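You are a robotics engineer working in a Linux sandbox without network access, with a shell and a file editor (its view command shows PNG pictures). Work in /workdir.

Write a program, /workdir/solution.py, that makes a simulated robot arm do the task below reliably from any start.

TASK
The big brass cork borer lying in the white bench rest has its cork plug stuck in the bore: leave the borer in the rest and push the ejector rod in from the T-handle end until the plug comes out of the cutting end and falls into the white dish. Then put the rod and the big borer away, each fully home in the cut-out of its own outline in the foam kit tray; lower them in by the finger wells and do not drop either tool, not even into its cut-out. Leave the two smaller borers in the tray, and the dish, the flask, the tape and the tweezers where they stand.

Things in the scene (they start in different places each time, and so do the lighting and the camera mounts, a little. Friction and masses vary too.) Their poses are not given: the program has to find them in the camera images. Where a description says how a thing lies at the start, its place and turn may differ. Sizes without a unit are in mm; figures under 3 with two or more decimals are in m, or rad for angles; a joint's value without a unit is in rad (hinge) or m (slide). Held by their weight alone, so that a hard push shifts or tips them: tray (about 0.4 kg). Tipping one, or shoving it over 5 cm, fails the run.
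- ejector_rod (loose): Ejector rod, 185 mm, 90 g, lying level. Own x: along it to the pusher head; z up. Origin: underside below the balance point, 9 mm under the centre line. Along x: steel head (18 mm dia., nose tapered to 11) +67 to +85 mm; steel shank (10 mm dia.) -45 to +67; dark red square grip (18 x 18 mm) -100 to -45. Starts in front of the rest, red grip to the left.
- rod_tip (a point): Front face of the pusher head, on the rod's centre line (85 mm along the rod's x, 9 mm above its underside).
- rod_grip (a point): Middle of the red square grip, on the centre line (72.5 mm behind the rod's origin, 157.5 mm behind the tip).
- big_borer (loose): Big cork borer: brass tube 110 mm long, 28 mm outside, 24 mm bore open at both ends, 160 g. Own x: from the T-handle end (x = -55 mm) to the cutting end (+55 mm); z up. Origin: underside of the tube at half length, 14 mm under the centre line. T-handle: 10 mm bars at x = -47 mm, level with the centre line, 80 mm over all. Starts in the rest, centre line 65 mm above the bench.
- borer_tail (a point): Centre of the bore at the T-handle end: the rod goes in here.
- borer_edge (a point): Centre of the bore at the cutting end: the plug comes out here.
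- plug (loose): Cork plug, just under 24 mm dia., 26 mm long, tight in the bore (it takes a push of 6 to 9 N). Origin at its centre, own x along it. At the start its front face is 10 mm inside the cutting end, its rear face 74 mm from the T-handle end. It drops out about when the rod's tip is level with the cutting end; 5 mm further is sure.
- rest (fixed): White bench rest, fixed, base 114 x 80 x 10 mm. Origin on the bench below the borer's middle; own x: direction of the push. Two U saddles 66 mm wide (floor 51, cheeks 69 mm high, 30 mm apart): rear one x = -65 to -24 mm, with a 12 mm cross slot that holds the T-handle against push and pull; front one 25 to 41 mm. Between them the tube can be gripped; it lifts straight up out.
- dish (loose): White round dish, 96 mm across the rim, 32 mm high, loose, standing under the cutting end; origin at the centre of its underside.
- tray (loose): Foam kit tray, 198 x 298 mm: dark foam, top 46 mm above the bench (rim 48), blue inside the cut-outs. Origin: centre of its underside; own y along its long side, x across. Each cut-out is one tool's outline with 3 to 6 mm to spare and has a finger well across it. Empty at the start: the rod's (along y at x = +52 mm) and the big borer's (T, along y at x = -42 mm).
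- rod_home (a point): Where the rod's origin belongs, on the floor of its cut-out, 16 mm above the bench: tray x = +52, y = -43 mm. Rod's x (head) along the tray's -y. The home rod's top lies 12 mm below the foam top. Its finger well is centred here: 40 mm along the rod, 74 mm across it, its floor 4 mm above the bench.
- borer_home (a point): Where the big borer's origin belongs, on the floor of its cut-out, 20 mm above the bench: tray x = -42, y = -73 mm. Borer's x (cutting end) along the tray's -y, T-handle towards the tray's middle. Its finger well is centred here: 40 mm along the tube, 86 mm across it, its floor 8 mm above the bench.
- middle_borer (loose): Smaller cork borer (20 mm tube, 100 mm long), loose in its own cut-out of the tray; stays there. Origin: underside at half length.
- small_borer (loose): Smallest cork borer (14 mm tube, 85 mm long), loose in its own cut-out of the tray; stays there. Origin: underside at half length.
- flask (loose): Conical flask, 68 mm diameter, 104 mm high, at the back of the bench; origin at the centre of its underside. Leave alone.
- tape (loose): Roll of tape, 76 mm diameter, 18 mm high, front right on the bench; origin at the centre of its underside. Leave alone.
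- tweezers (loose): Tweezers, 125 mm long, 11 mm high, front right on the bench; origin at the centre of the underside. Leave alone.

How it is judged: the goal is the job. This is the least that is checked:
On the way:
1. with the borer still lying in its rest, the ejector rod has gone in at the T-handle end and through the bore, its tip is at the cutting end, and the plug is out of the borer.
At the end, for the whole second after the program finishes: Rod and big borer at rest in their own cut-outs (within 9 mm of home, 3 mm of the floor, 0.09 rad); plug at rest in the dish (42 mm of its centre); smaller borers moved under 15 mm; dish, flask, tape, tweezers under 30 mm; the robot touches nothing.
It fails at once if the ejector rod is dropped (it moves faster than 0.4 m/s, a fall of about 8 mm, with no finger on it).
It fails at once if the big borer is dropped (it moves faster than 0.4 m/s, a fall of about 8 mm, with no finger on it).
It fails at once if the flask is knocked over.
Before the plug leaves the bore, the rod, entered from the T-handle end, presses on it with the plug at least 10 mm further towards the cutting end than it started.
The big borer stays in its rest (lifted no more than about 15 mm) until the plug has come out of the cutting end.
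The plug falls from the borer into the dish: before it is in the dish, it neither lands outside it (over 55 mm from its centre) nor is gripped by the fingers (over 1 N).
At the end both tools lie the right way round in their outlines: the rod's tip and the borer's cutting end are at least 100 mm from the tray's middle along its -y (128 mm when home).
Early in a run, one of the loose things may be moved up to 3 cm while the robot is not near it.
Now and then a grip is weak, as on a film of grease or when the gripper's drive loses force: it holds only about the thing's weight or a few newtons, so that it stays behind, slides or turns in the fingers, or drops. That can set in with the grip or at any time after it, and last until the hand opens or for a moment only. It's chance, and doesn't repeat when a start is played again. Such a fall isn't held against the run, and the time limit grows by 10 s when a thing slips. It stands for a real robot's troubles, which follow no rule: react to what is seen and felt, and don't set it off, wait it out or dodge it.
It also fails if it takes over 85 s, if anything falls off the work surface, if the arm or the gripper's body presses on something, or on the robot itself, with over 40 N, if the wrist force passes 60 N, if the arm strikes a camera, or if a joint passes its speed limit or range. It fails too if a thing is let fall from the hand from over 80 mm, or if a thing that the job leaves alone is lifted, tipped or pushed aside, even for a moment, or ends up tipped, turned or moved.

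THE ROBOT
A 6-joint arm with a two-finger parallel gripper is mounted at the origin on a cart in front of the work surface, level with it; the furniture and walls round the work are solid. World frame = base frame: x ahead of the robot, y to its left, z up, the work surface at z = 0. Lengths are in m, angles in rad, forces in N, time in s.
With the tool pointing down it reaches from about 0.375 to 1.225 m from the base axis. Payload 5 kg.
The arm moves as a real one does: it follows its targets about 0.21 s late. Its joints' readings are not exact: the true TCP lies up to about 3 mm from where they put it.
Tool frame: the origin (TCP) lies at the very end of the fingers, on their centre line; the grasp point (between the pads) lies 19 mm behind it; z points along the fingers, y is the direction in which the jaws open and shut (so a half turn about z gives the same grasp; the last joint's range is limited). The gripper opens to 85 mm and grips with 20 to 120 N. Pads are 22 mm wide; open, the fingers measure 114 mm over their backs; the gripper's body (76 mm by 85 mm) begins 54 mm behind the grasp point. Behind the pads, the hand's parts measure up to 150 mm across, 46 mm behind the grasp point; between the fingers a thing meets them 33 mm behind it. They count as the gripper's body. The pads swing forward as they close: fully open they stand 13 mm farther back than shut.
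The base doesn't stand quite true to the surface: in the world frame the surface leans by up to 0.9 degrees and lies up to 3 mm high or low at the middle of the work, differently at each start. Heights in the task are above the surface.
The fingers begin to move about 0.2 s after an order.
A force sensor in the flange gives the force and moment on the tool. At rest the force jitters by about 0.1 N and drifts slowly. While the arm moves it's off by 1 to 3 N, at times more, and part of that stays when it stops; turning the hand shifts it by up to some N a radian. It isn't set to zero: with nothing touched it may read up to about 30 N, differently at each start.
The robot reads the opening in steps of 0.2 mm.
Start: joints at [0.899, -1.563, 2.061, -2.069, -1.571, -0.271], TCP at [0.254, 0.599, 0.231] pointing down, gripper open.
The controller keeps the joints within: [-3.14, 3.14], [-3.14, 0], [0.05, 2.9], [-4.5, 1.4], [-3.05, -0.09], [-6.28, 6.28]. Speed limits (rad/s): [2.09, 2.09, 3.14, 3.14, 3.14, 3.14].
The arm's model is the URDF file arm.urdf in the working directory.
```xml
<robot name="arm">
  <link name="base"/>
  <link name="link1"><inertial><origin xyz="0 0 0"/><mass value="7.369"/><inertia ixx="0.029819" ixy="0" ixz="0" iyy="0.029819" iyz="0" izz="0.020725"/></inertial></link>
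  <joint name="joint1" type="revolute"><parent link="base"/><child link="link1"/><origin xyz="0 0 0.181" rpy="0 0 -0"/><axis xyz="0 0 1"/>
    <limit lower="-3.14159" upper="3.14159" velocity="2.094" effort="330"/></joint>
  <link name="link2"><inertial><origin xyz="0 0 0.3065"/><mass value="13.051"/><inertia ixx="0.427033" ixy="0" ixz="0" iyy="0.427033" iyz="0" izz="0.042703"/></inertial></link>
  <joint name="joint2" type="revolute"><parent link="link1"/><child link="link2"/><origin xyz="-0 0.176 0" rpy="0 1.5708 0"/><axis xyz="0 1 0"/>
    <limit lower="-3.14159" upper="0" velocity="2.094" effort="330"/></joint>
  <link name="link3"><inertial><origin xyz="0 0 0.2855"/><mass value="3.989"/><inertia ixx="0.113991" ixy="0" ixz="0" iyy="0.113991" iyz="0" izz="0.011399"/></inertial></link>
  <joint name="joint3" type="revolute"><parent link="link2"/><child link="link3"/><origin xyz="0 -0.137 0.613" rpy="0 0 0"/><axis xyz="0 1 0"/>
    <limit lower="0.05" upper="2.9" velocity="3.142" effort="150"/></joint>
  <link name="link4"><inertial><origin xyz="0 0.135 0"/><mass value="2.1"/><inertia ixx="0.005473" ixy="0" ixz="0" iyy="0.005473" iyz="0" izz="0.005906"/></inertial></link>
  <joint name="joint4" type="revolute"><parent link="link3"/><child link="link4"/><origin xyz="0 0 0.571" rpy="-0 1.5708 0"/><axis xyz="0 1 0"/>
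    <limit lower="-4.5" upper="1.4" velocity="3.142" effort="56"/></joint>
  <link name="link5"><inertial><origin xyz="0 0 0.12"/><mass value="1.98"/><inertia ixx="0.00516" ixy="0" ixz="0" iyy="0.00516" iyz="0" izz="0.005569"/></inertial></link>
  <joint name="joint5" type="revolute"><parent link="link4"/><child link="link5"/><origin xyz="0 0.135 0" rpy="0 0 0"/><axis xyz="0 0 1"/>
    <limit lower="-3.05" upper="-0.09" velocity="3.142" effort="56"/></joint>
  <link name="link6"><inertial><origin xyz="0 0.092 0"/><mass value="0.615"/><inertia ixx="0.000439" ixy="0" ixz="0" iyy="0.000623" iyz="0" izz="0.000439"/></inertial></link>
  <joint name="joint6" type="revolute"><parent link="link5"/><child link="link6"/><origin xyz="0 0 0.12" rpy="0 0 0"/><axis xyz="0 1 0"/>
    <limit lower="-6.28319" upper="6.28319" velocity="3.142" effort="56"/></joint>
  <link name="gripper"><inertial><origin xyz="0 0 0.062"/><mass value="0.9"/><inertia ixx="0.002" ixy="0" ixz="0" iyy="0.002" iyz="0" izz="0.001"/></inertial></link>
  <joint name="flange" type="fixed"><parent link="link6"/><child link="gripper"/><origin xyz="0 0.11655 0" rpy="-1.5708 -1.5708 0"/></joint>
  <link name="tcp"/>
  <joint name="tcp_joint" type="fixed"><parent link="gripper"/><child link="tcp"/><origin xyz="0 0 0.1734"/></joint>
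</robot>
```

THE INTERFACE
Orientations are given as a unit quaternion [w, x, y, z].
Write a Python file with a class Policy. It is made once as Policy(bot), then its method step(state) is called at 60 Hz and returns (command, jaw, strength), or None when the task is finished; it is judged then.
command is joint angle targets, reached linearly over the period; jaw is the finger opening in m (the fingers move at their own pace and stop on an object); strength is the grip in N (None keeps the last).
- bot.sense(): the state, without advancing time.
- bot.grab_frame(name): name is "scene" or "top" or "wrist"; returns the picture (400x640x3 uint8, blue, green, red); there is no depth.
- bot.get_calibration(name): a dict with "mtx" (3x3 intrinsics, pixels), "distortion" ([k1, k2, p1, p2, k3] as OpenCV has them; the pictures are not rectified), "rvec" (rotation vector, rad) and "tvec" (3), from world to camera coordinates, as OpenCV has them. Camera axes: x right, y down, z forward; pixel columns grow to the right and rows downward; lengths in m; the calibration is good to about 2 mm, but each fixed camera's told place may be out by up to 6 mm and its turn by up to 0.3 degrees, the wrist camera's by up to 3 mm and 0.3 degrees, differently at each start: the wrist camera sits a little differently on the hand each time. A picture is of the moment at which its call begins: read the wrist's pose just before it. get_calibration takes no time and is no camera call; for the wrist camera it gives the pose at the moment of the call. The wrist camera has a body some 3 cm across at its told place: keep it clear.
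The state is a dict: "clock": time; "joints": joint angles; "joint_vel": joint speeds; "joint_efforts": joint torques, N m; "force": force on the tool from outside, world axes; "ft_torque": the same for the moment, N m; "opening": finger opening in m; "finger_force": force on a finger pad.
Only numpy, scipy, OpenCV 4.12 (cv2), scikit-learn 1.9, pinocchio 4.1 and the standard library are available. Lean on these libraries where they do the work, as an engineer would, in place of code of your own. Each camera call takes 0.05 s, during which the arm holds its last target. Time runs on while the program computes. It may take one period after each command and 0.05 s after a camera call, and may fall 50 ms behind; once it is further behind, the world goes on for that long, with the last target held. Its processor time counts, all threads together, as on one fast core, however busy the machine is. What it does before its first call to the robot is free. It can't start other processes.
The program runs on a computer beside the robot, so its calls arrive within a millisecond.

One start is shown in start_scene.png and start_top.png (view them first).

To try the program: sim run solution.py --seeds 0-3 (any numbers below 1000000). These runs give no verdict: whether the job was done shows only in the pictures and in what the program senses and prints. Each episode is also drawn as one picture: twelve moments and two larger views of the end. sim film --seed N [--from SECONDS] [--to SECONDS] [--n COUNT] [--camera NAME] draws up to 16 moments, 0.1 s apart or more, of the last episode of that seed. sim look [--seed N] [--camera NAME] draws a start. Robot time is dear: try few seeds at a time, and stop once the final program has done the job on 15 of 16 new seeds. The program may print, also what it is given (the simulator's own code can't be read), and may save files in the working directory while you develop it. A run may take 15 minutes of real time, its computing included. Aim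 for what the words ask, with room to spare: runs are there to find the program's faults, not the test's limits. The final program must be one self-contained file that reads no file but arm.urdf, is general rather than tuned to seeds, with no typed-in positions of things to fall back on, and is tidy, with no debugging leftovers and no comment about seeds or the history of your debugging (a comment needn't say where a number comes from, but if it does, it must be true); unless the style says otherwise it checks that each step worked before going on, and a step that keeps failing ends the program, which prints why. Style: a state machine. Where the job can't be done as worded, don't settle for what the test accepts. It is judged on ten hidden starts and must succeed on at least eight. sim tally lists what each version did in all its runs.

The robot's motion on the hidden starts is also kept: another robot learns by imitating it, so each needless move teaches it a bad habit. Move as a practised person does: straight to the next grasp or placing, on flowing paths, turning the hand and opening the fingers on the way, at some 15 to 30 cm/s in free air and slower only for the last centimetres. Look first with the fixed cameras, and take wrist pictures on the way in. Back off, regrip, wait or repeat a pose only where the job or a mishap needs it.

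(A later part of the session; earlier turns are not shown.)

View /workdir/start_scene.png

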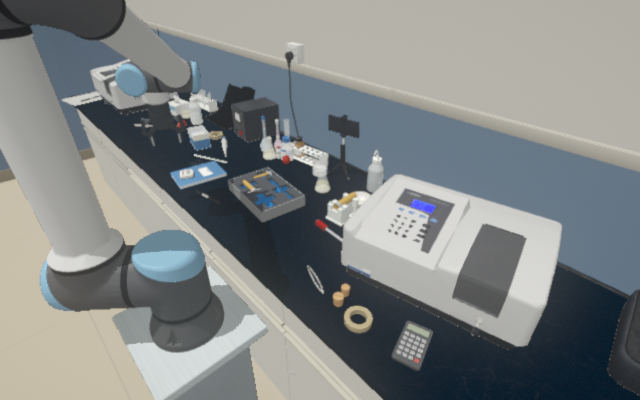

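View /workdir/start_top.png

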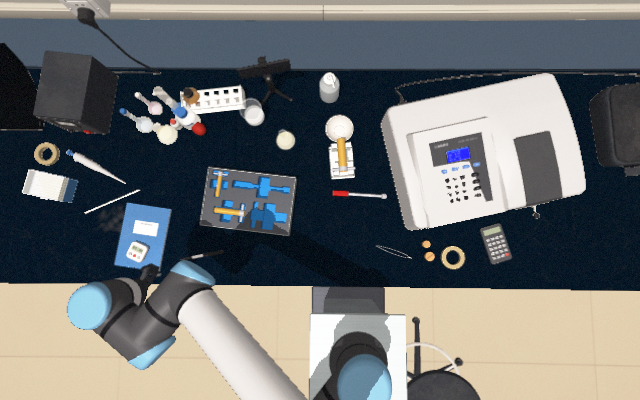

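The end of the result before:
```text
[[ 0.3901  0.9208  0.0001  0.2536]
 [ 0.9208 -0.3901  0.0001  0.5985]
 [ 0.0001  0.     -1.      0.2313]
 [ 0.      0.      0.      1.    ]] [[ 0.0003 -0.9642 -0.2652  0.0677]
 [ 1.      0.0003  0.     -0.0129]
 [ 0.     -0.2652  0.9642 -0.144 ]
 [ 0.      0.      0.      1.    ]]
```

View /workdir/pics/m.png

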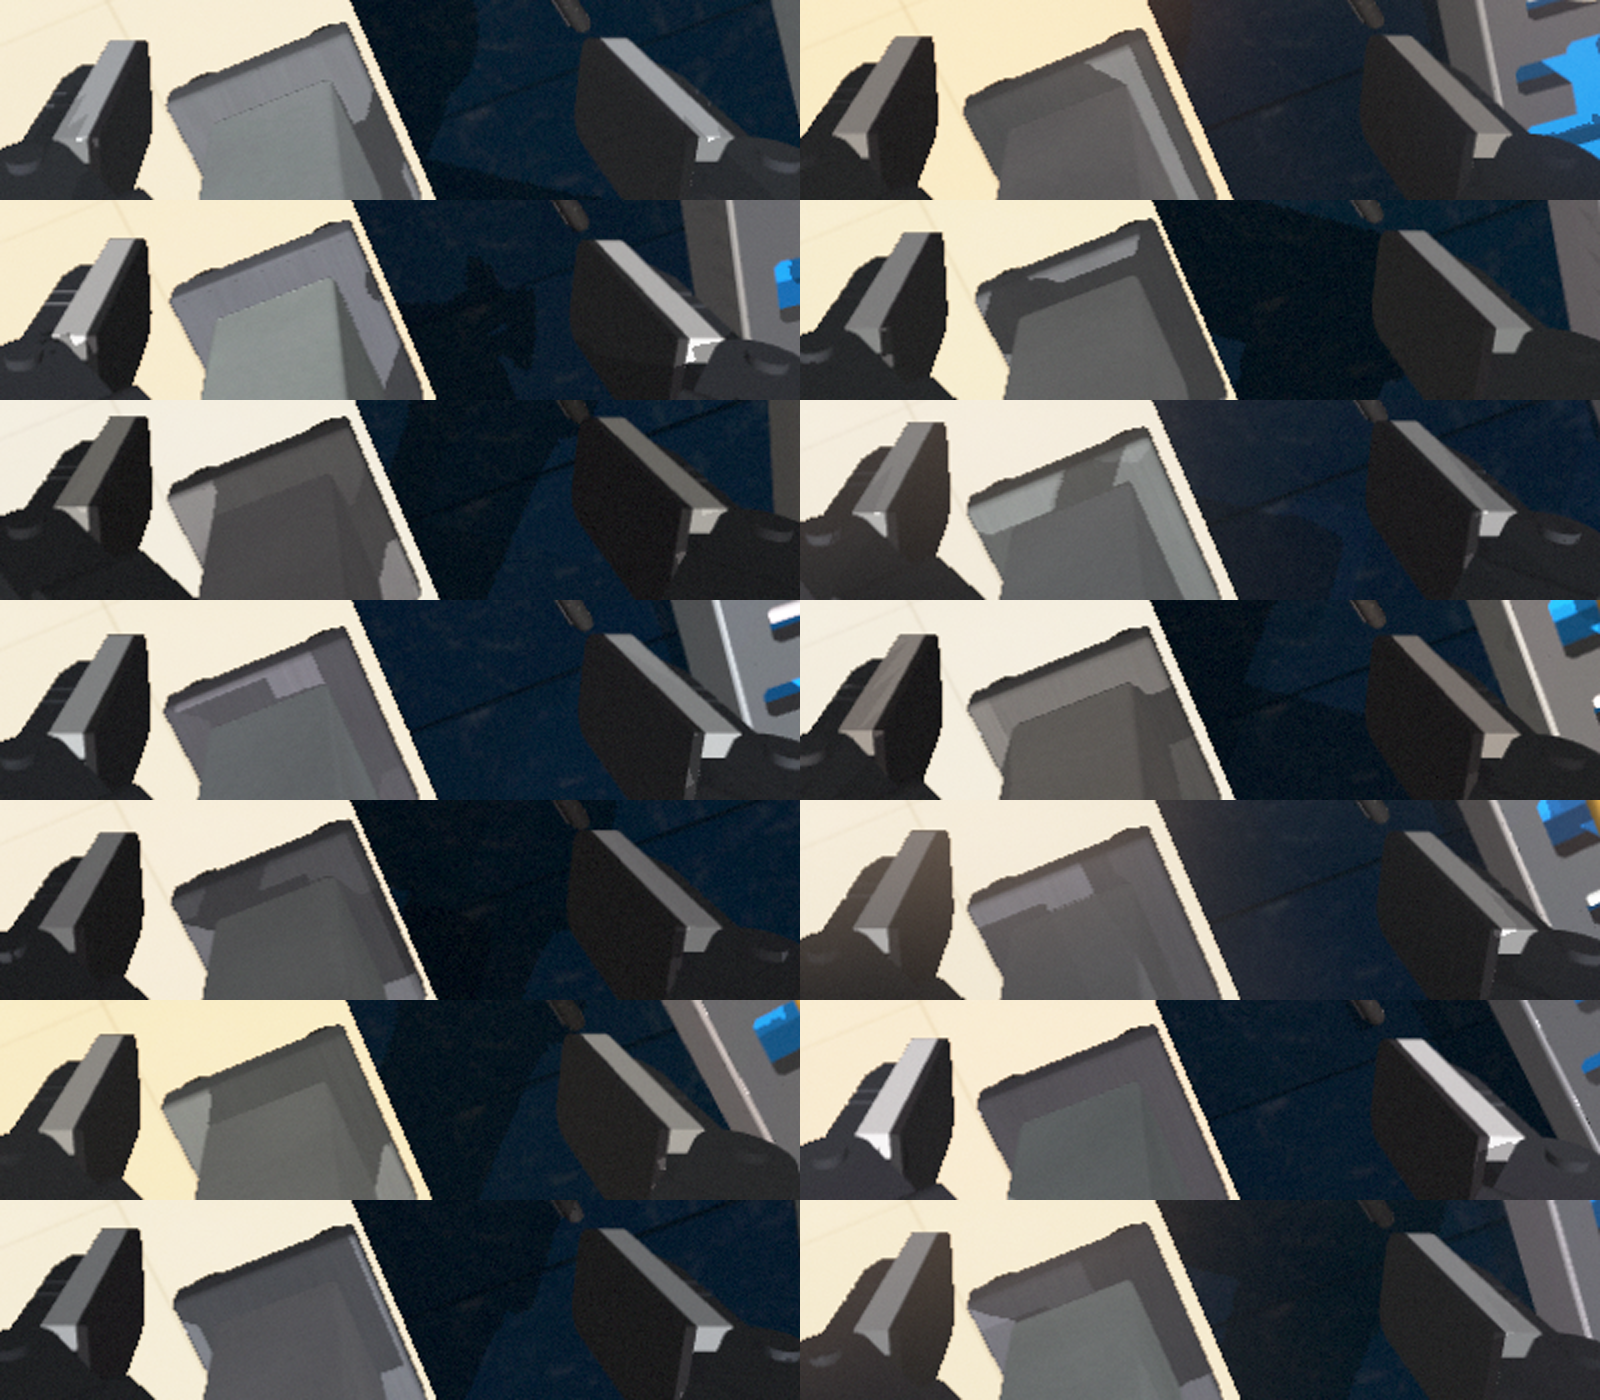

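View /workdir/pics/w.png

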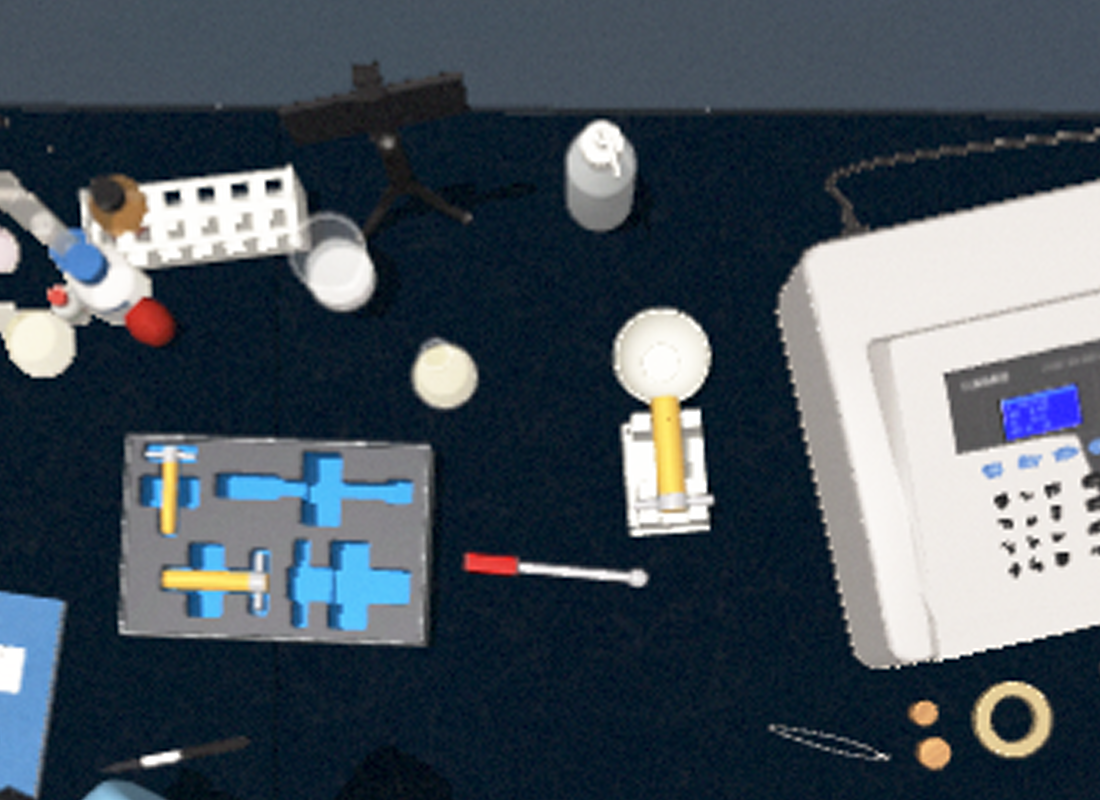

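```bash
cd /workdir; cat > dev/survey.py <<'E'
import sys;sys.path.insert(0,'/workdir/dev')
from common import *
class Policy:
    def __init__(s,bot):
        s.bot=bot;s.g=s.run();s.log=[];s.pics=[];s.jaw=0.085;s.f=60
    def step(s,st):
        s.st=st
        try: next(s.g)
        except StopIteration:
            pickle.dump((s.log,s.pics),open('data/survey.pkl','wb'));return None
        s.q=ik(pose(s.p),s.q);s.log.append((st,s.q.copy(),s.p.copy(),s.jaw))
        return s.q,s.jaw,s.f
    def pic(s,n='wrist'):
        st=s.bot.sense();c=s.bot.get_calibration(n);s.pics.append((n,st,c,s.bot.grab_frame(n)))
    def go(s,p,T,every=0,settle=0):
        a=s.p.copy();n=int(T*60)
        for i in range(1,n+1):
            u=i/n;s.p=a+(np.array(p)-a)*u**3*(10-15*u+6*u*u)
            if every and i%every==0:s.pic()
            yield
        for i in range(settle): yield
    def run(s):
        s.q=s.st['joints'].copy();T=fk(s.q);s.p=np.r_[T[:3,3],np.arctan2(T[1,0],T[0,0])]
        s.pic('top');s.pic()
        h=np.pi/2
        yield from s.go([.56,.40,.16,h],2,20,30);s.pic()
        yield from s.go([.56,.36,.10,0],1.5,0,30);s.pic()
        yield from s.go([.56,.20,.14,-h],2,30,30);s.pic()
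        yield from s.go([.60,.07,.13,-h],1,0,30);s.pic()
        yield from s.go([.62,.035,.11,0],1.5,0,30);s.pic()
        s.jaw=0.04
        yield from s.go([.535,.203,.08,-h-.08],1.8,30,30);s.pic()
        yield from s.go([.535,.203,.012,-h-.08],1,0,30);s.pic()
        f0=s.st['force'].copy()
        yield from s.go([.535,.203,.004,-h-.08],.5,0,20)
        s.jaw=0.0;s.f=100
        yield from s.go(s.p,1);s.pic()
        yield from s.go([.535,.203,.07,-h-.08],1,0,30);s.pic()
        yield from s.go([.41,.02,.07,0.05],2.5,50,30);s.pic();s.pic('top');s.pic('scene')
        yield from s.go([.47,.15,.07,-h],2,0,0)
        yield from s.go([.47,.15,.012,-h],1,0,30)
        f0=s.st['force'].copy()
        while s.st['force'][2]-f0[2]<8 and s.p[2]>-.008:
            s.p[2]-=0.008/60;yield
        print('touch',fk(s.st['joints'])[:3,3],s.p)
        s.p[2]=fk(s.st['joints'])[2,3]
        yield from s.go(s.p,.5);s.jaw=.04
        yield from s.go(s.p,.7);s.pic()
        yield from s.go([.47,.15,.06,-h],1,0,0);s.jaw=0
        for xy in [(.42,.25),(.62,.17),(.45,-.03)]:
            yield from s.go([*xy,.06,-h],1.3,0,0)
            yield from s.go([*xy,.012,-h],.7,0,25)
            f0=s.st['force'].copy()
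            while s.st['force'][2]-f0[2]<3 and s.p[2]>-.008:
                s.p[2]-=0.008/60;yield
            print('touch',fk(s.st['joints'])[:3,3],s.p)
            yield from s.go([*xy,.06,-h],.6,0,0)
E
time sim run dev/survey.py --seeds 0; ls pics
```

```text
seed 0: stopped at 42.18 s: the force at the wrist passed 60 N (42.18 s)
  peaks (forces smoothed over 0.04 s; joint_speed as a share of its limit): {'wrist_N': 60.37, 'joint_speed': 0.6}
  printed:
    touch [0.46995966 0.15000881 0.0039903 ] [ 0.47        0.15        0.0024     -1.57079633]
    touch [0.42002782 0.25000268 0.0025703 ] [ 4.20000000e-01  2.50000000e-01  9.33333333e-04 -1.57079633e+00]
    touch [0.62000394 0.16999894 0.00175311] [ 6.20000000e-01  1.70000000e-01  1.33333333e-04 -1.57079633e+00]
    touch [ 4.50018273e-01 -3.00092315e-02  2.97395895e-04] [ 4.50000000e-01 -3.00000000e-02 -1.33333333e-03 -1.57079633e+00]
seed 0 drawn, picture: /workdir/pics/film_15_0.png
1 run
film_15_0.png
look_1.png
m.png
w.png

real	3m28.748s
user	0m0.059s
sys	0m0.012s
```

View /workdir/pics/film_15_0.png

```bash
cd /workdir; python - <<'E'
s=open('dev/survey.py').read()
s=s[:s.index("        yield from s.go([.47,.15,.06,-h],1,0,0);s.jaw=0")]
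s=s.replace("        yield from s.go([.47,.15,.07,-h],2,0,0)\n","        pickle.dump((s.log,s.pics),open('data/survey.pkl','wb'))\n        yield from s.go([.47,.15,.07,-h],2,0,0)\n")
open('dev/survey.py','w').write(s)
E
time sim run dev/survey.py --seeds 0
```

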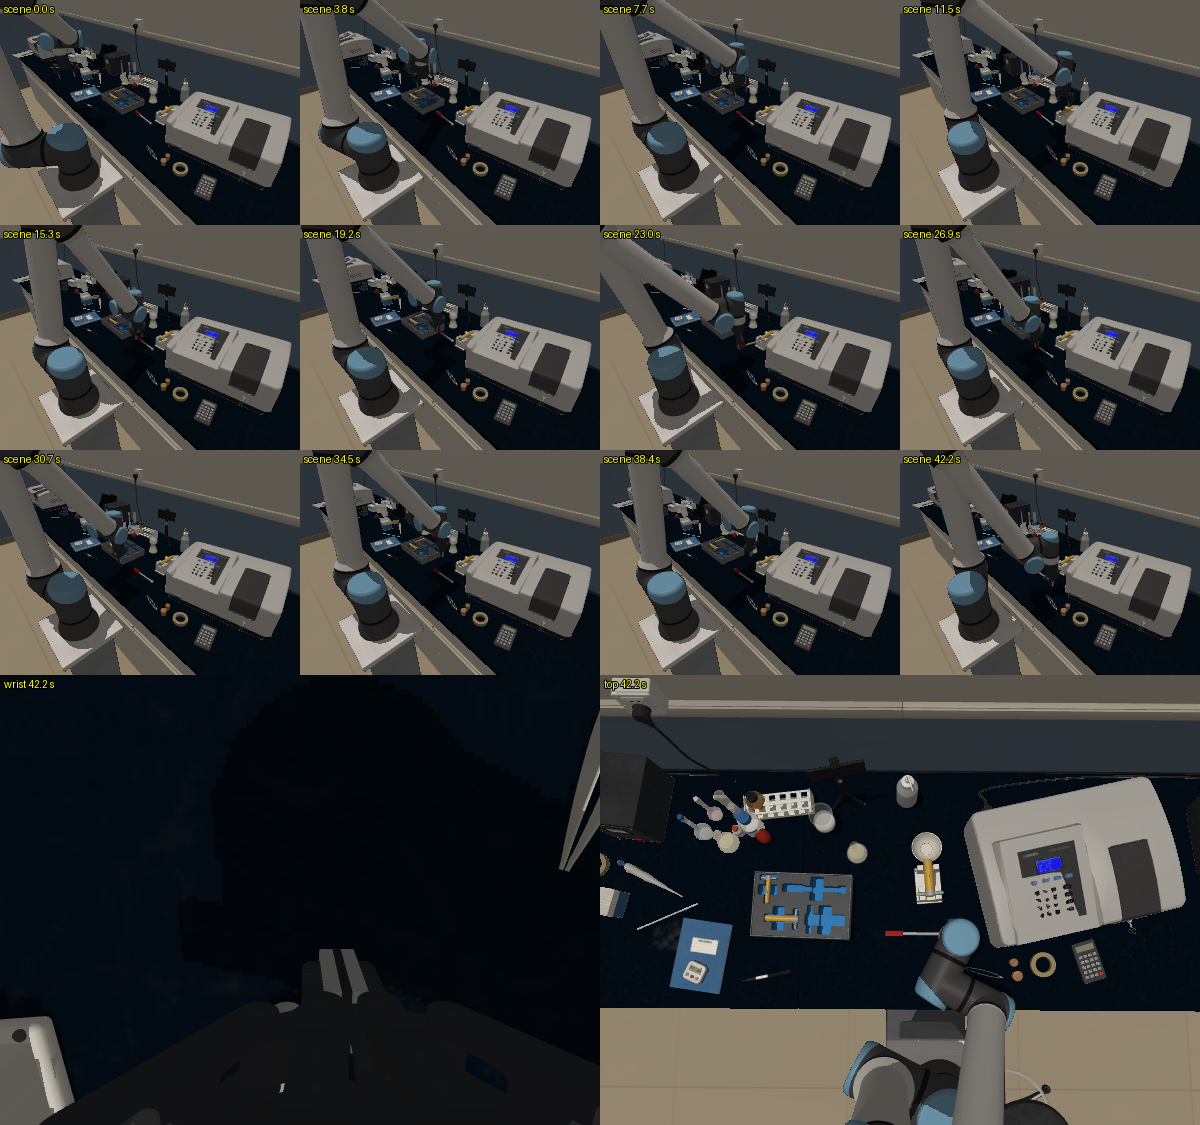

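```text
seed 0: ran (29.38 s)
  peaks (forces smoothed over 0.04 s; joint_speed as a share of its limit): {'wrist_N': 12.93, 'joint_speed': 0.6}
  printed:
    touch [0.46995966 0.15000881 0.0039903 ] [ 0.47        0.15        0.0024     -1.57079633]
seed 0 drawn, picture: /workdir/pics/film_16_0.png
1 run

real	2m42.566s
user	0m0.081s
sys	0m0.058s
```

```bash
cd /workdir; cat > /tmp/a.py <<'E'
import sys;sys.path.insert(0,'dev')
from common import *
np.set_printoptions(precision=4,suppress=True,linewidth=200)
log,pics=pickle.load(open('data/survey.pkl','rb'))
ims=[]
for i,(n,st,c,im) in enumerate(pics):
    T=fk(st['joints']);print(i,n,round(st['clock'],2),T[:3,3],round(np.arctan2(T[1,0],T[0,0]),2),(np.linalg.inv(T)@camT(c))[:3,3],st['opening'],st['finger_force'])
    im=im.copy();cv2.putText(im,str(i),(5,25),0,.8,(0,0,255),2);ims.append(im)
while len(ims)%15:ims.append(0*ims[0])
for k in range(len(ims)//15):
    cv2.imwrite('pics/m%d.png'%k,np.vstack([np.hstack(ims[k*15+i*3:k*15+i*3+3]) for i in range(5)]))
E
python /tmp/a.py; python -c "import matplotlib;print(matplotlib.__version__)"
```

View /workdir/pics/m0.png

View /workdir/pics/m1.png

```text
0 top 0.0 [0.2536 0.5985 0.2313] 1.17 [-0.3878  0.3316 -1.2245] 0.085481 0.0
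1 wrist 0.05 [0.2536 0.5985 0.2313] 1.17 [ 0.0677 -0.0129 -0.144 ] 0.085481 0.0
2 wrist 0.42 [0.2554 0.5973 0.2309] 1.17 [ 0.0677 -0.0129 -0.144 ] 0.085063 0.0
3 wrist 0.8 [0.2816 0.5807 0.2249] 1.21 [ 0.0677 -0.0129 -0.144 ] 0.085063 0.0
4 wrist 1.18 [0.3501 0.5372 0.2091] 1.3 [ 0.0677 -0.0129 -0.144 ] 0.085063 0.0
5 wrist 1.57 [0.4412 0.4786 0.1878] 1.41 [ 0.0677 -0.013  -0.144 ] 0.085063 0.0
6 wrist 1.95 [0.5179 0.4281 0.1699] 1.52 [ 0.0677 -0.0129 -0.144 ] 0.085063 0.0
7 wrist 2.33 [0.5542 0.4039 0.1613] 1.56 [ 0.0677 -0.0129 -0.144 ] 0.085063 0.0
8 wrist 2.9 [0.5599 0.4    0.16  ] 1.57 [ 0.0677 -0.013  -0.144 ] 0.085063 0.0
9 wrist 4.95 [0.56 0.36 0.1 ] 0.0 [ 0.0677 -0.0129 -0.144 ] 0.085063 0.0
10 wrist 5.48 [0.56   0.3549 0.1013] -0.05 [ 0.0677 -0.0129 -0.144 ] 0.085063 0.0
11 wrist 6.03 [0.5602 0.3103 0.1125] -0.49 [ 0.0677 -0.0129 -0.144 ] 0.085063 0.0
12 wrist 6.58 [0.5603 0.2408 0.1299] -1.17 [ 0.0677 -0.0129 -0.144 ] 0.085063 0.0
13 wrist 7.13 [0.5601 0.2034 0.1392] -1.54 [ 0.0677 -0.0129 -0.144 ] 0.085063 0.0
14 wrist 7.7 [0.56 0.2  0.14] -1.57 [ 0.0677 -0.0129 -0.144 ] 0.085063 0.0
15 wrist 9.25 [0.5999 0.0702 0.13  ] -1.57 [ 0.0677 -0.0129 -0.144 ] 0.085063 0.0
16 wrist 11.3 [0.62  0.035 0.11 ] -0.0 [ 0.0677 -0.0129 -0.144 ] 0.085063 0.0
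17 wrist 11.83 [0.6165 0.0421 0.1088] -0.07 [ 0.0677 -0.0129 -0.144 ] 0.04598 0.0
18 wrist 12.38 [0.5876 0.1001 0.0984] -0.64 [ 0.0677 -0.0129 -0.144 ] 0.039919 0.0
19 wrist 12.93 [0.5487 0.1765 0.0847] -1.39 [ 0.0677 -0.013  -0.144 ] 0.039919 0.0
20 wrist 13.8 [0.535  0.2029 0.08  ] -1.65 [ 0.0677 -0.0129 -0.144 ] 0.039919 0.0
21 wrist 15.35 [0.535  0.203  0.0121] -1.65 [ 0.0677 -0.013  -0.144 ] 0.039919 0.0
22 wrist 17.23 [0.5354 0.203  0.0043] -1.65 [ 0.0677 -0.0129 -0.144 ] 0.015466 98.78781795501709
23 wrist 18.78 [0.5349 0.203  0.0698] -1.65 [ 0.0677 -0.0129 -0.144 ] 0.015466 97.89138793945312
24 wrist 19.65 [0.5216 0.1833 0.07  ] -1.47 [ 0.0677 -0.013  -0.144 ] 0.015466 97.88260459899902
25 wrist 20.53 [0.455  0.0845 0.0704] -0.56 [ 0.0677 -0.0129 -0.144 ] 0.015466 98.15891146659851
26 wrist 21.42 [0.4115 0.0222 0.07  ] 0.03 [ 0.0677 -0.0129 -0.144 ] 0.015466 98.12434673309326
27 wrist 21.98 [0.4099 0.02   0.0699] 0.05 [ 0.0677 -0.0129 -0.144 ] 0.015466 98.1248152256012
28 top 22.03 [0.4099 0.02   0.0699] 0.05 [ 0.002  -0.092  -1.3859] 0.015466 98.12500476837158
29 scene 22.08 [0.4099 0.02   0.0699] 0.05 [-0.6052  0.7229 -0.7246] 0.015466 98.12427878379822
30 wrist 28.03 [0.47  0.15  0.004] -1.57 [ 0.0677 -0.0129 -0.144 ] 0.039919 0.0
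Traceback (most recent call last):
  File "<string>", line 1, in <module>
    import matplotlib;print(matplotlib.__version__)
    ^^^^^^^^^^^^^^^^^
ModuleNotFoundError: No module named 'matplotlib'
```

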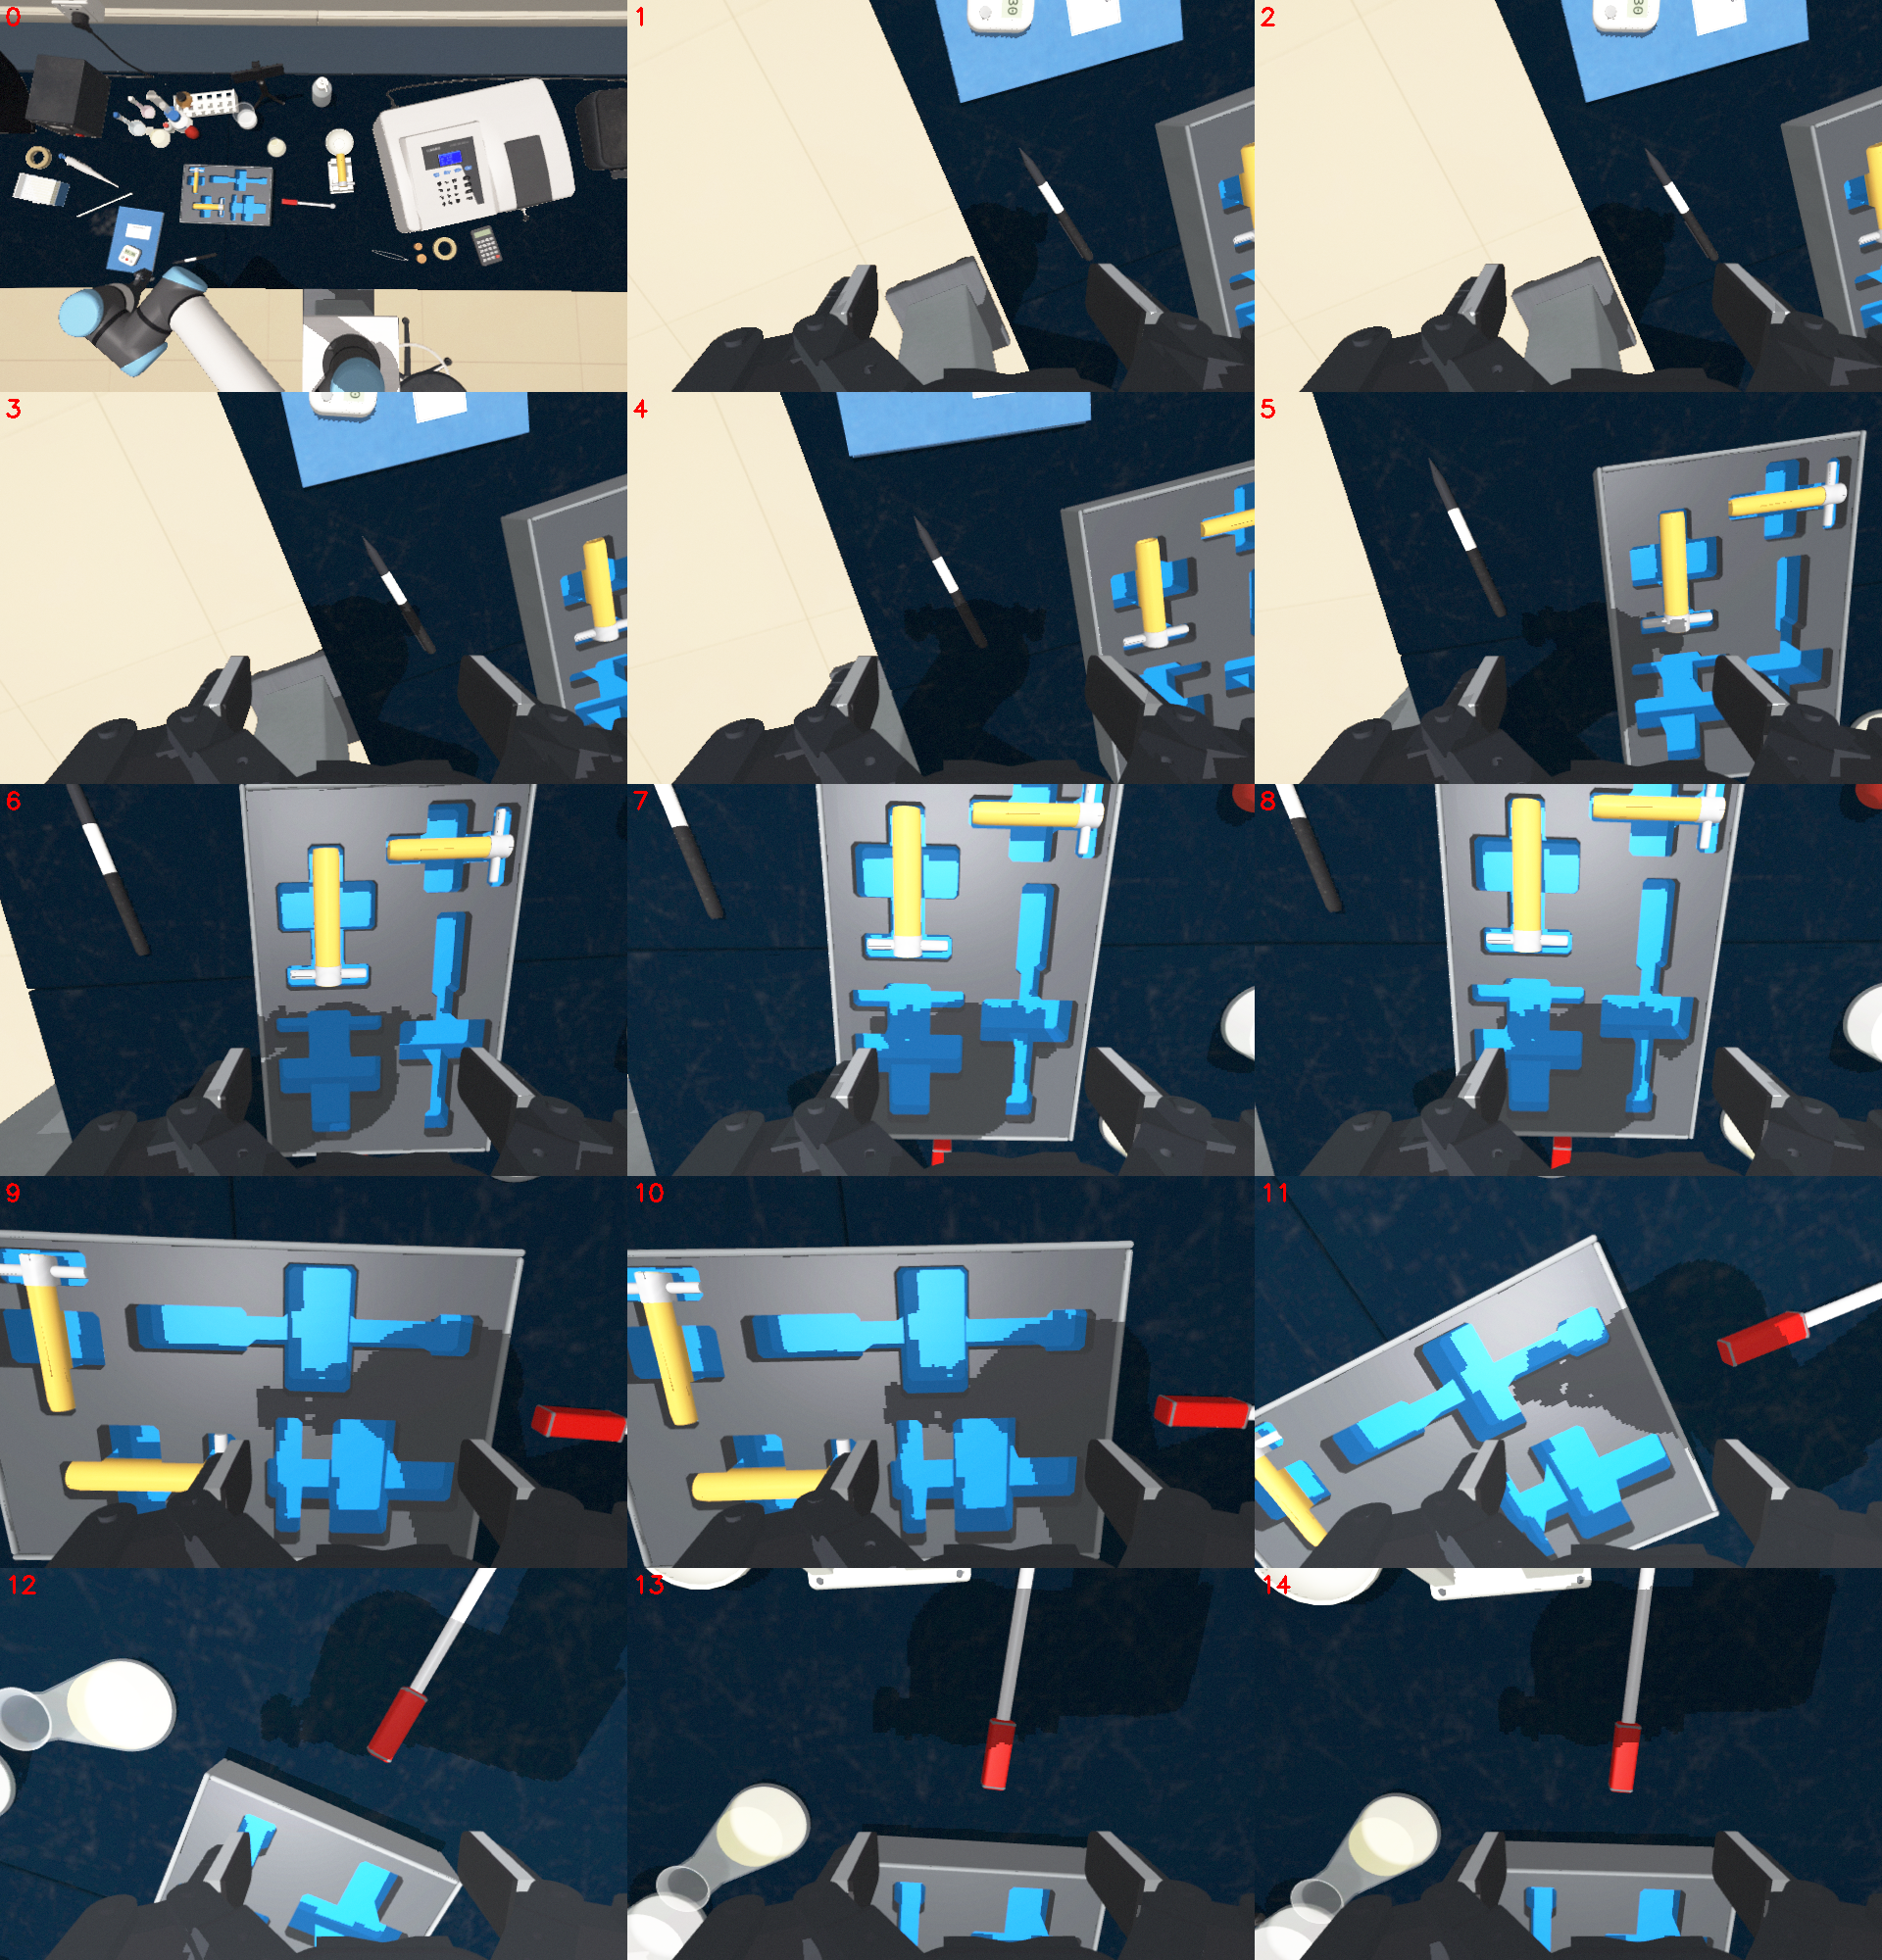

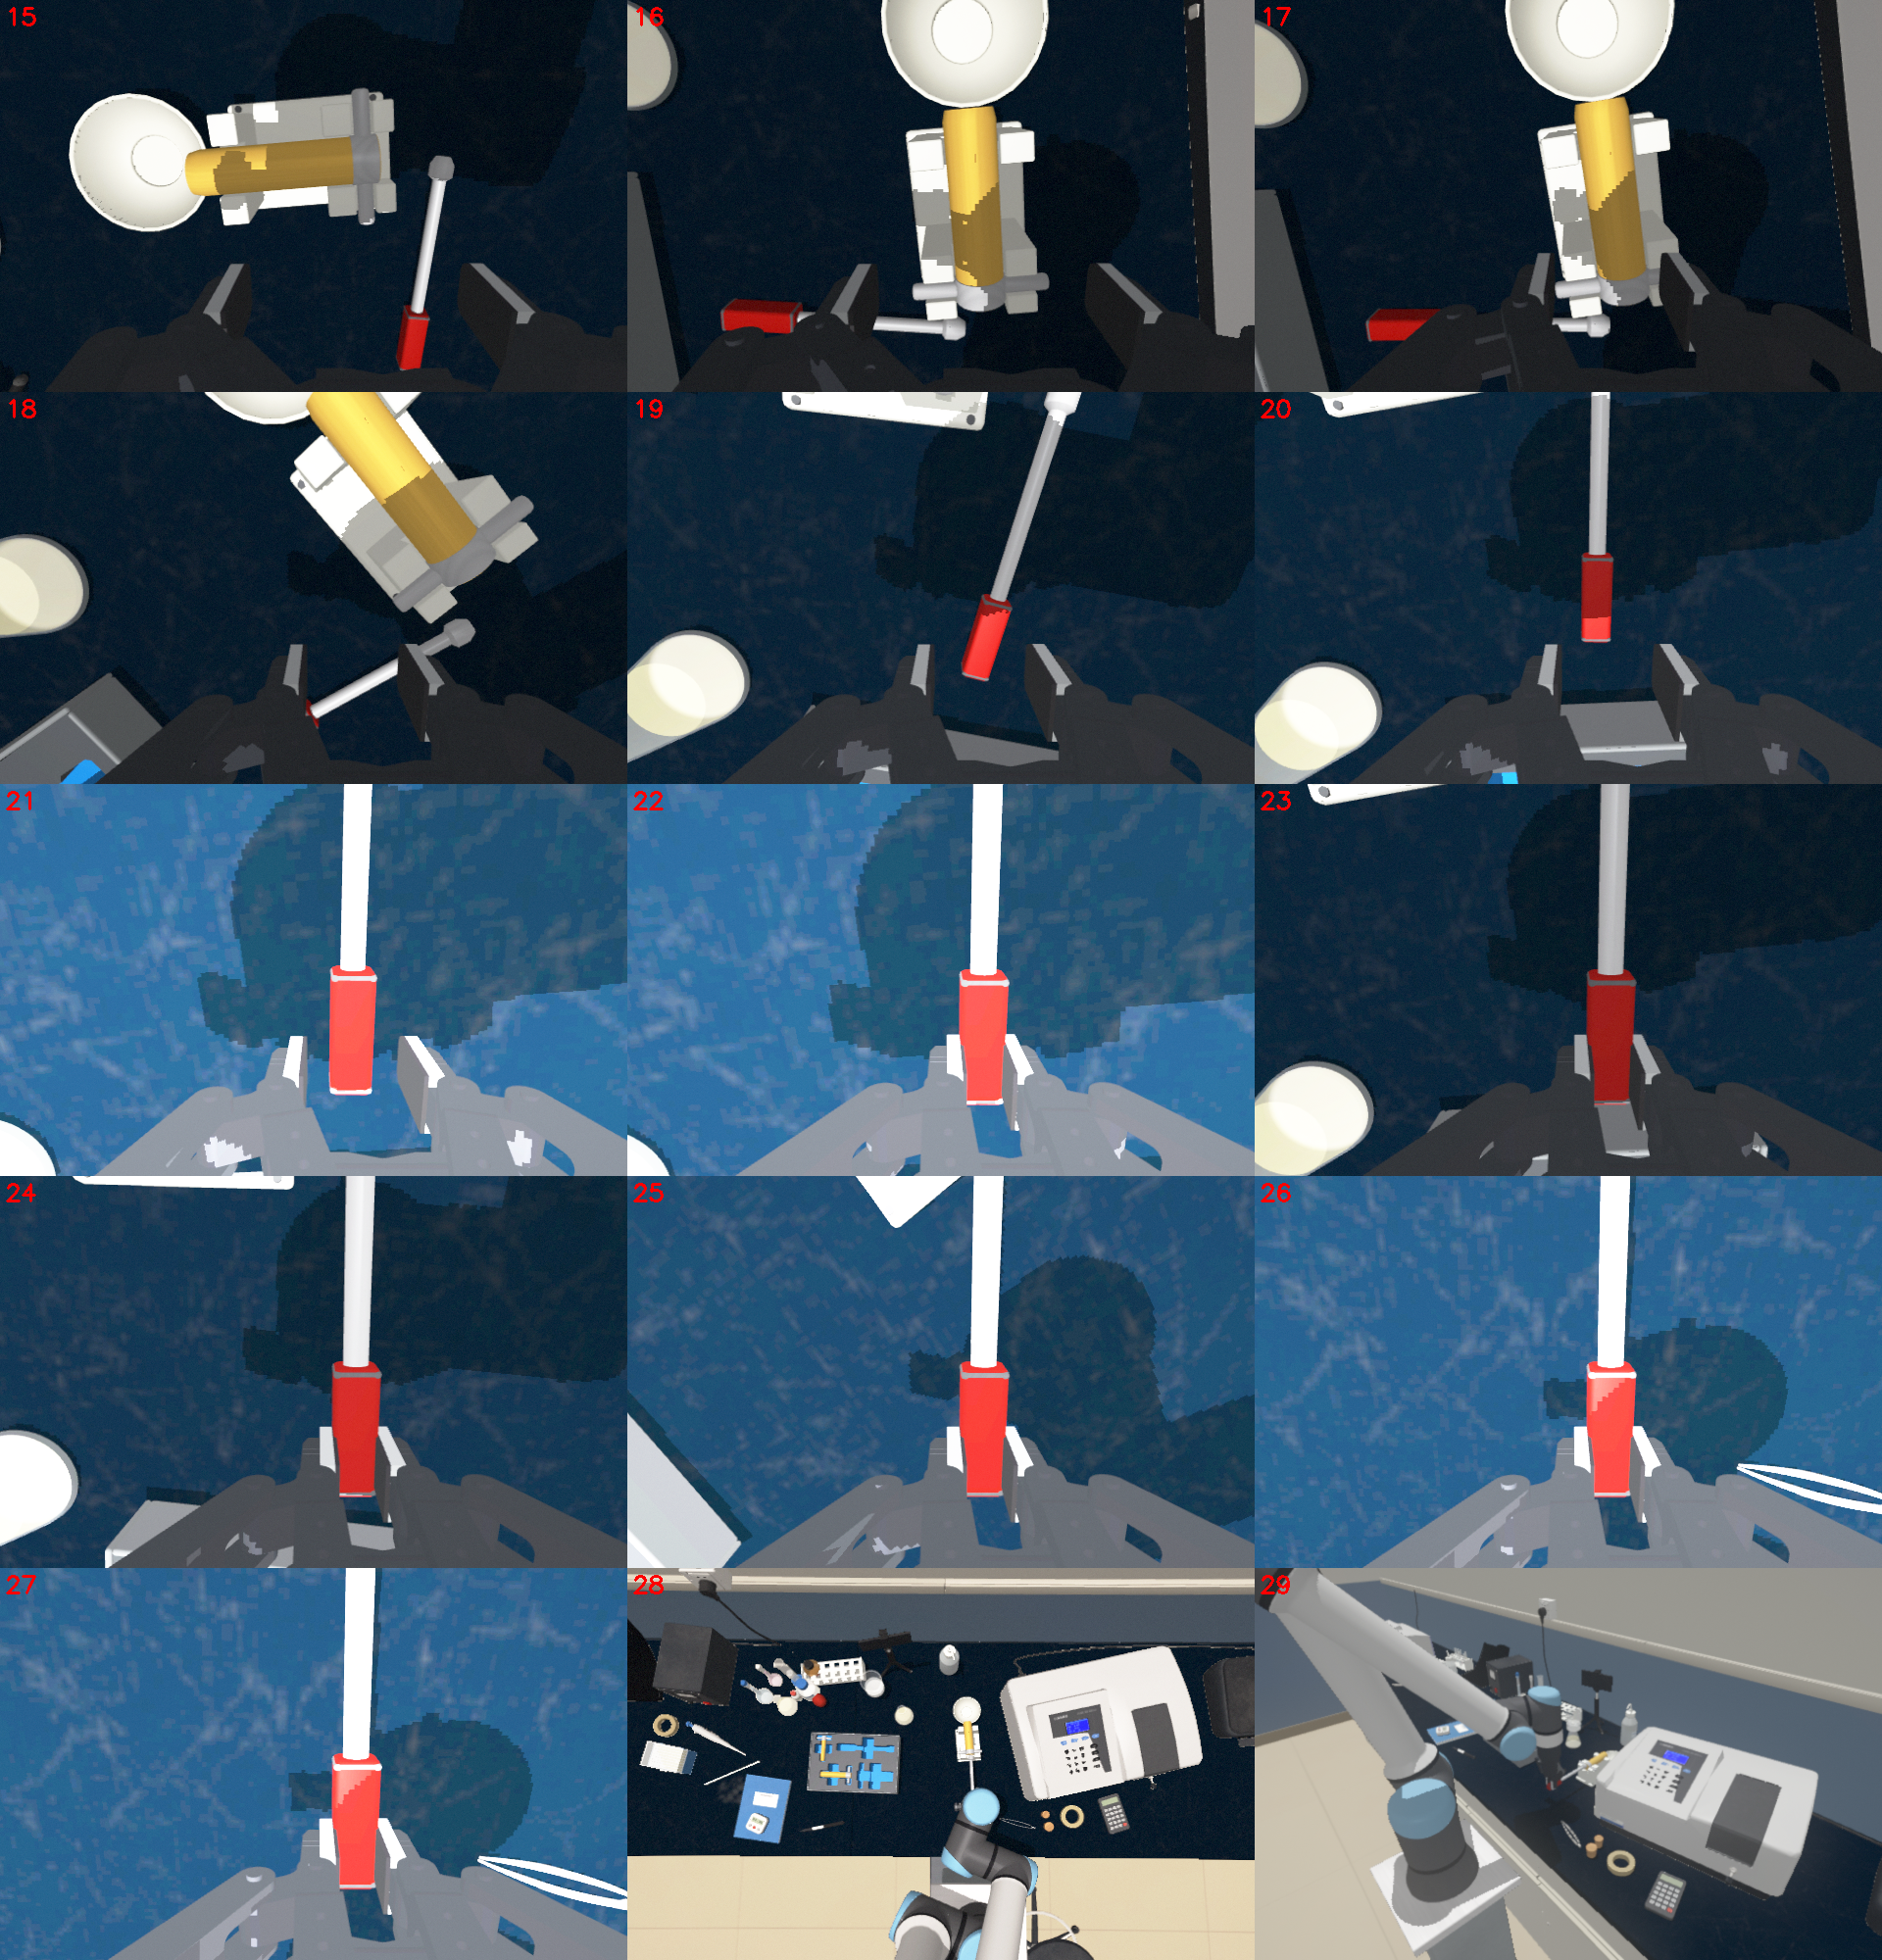

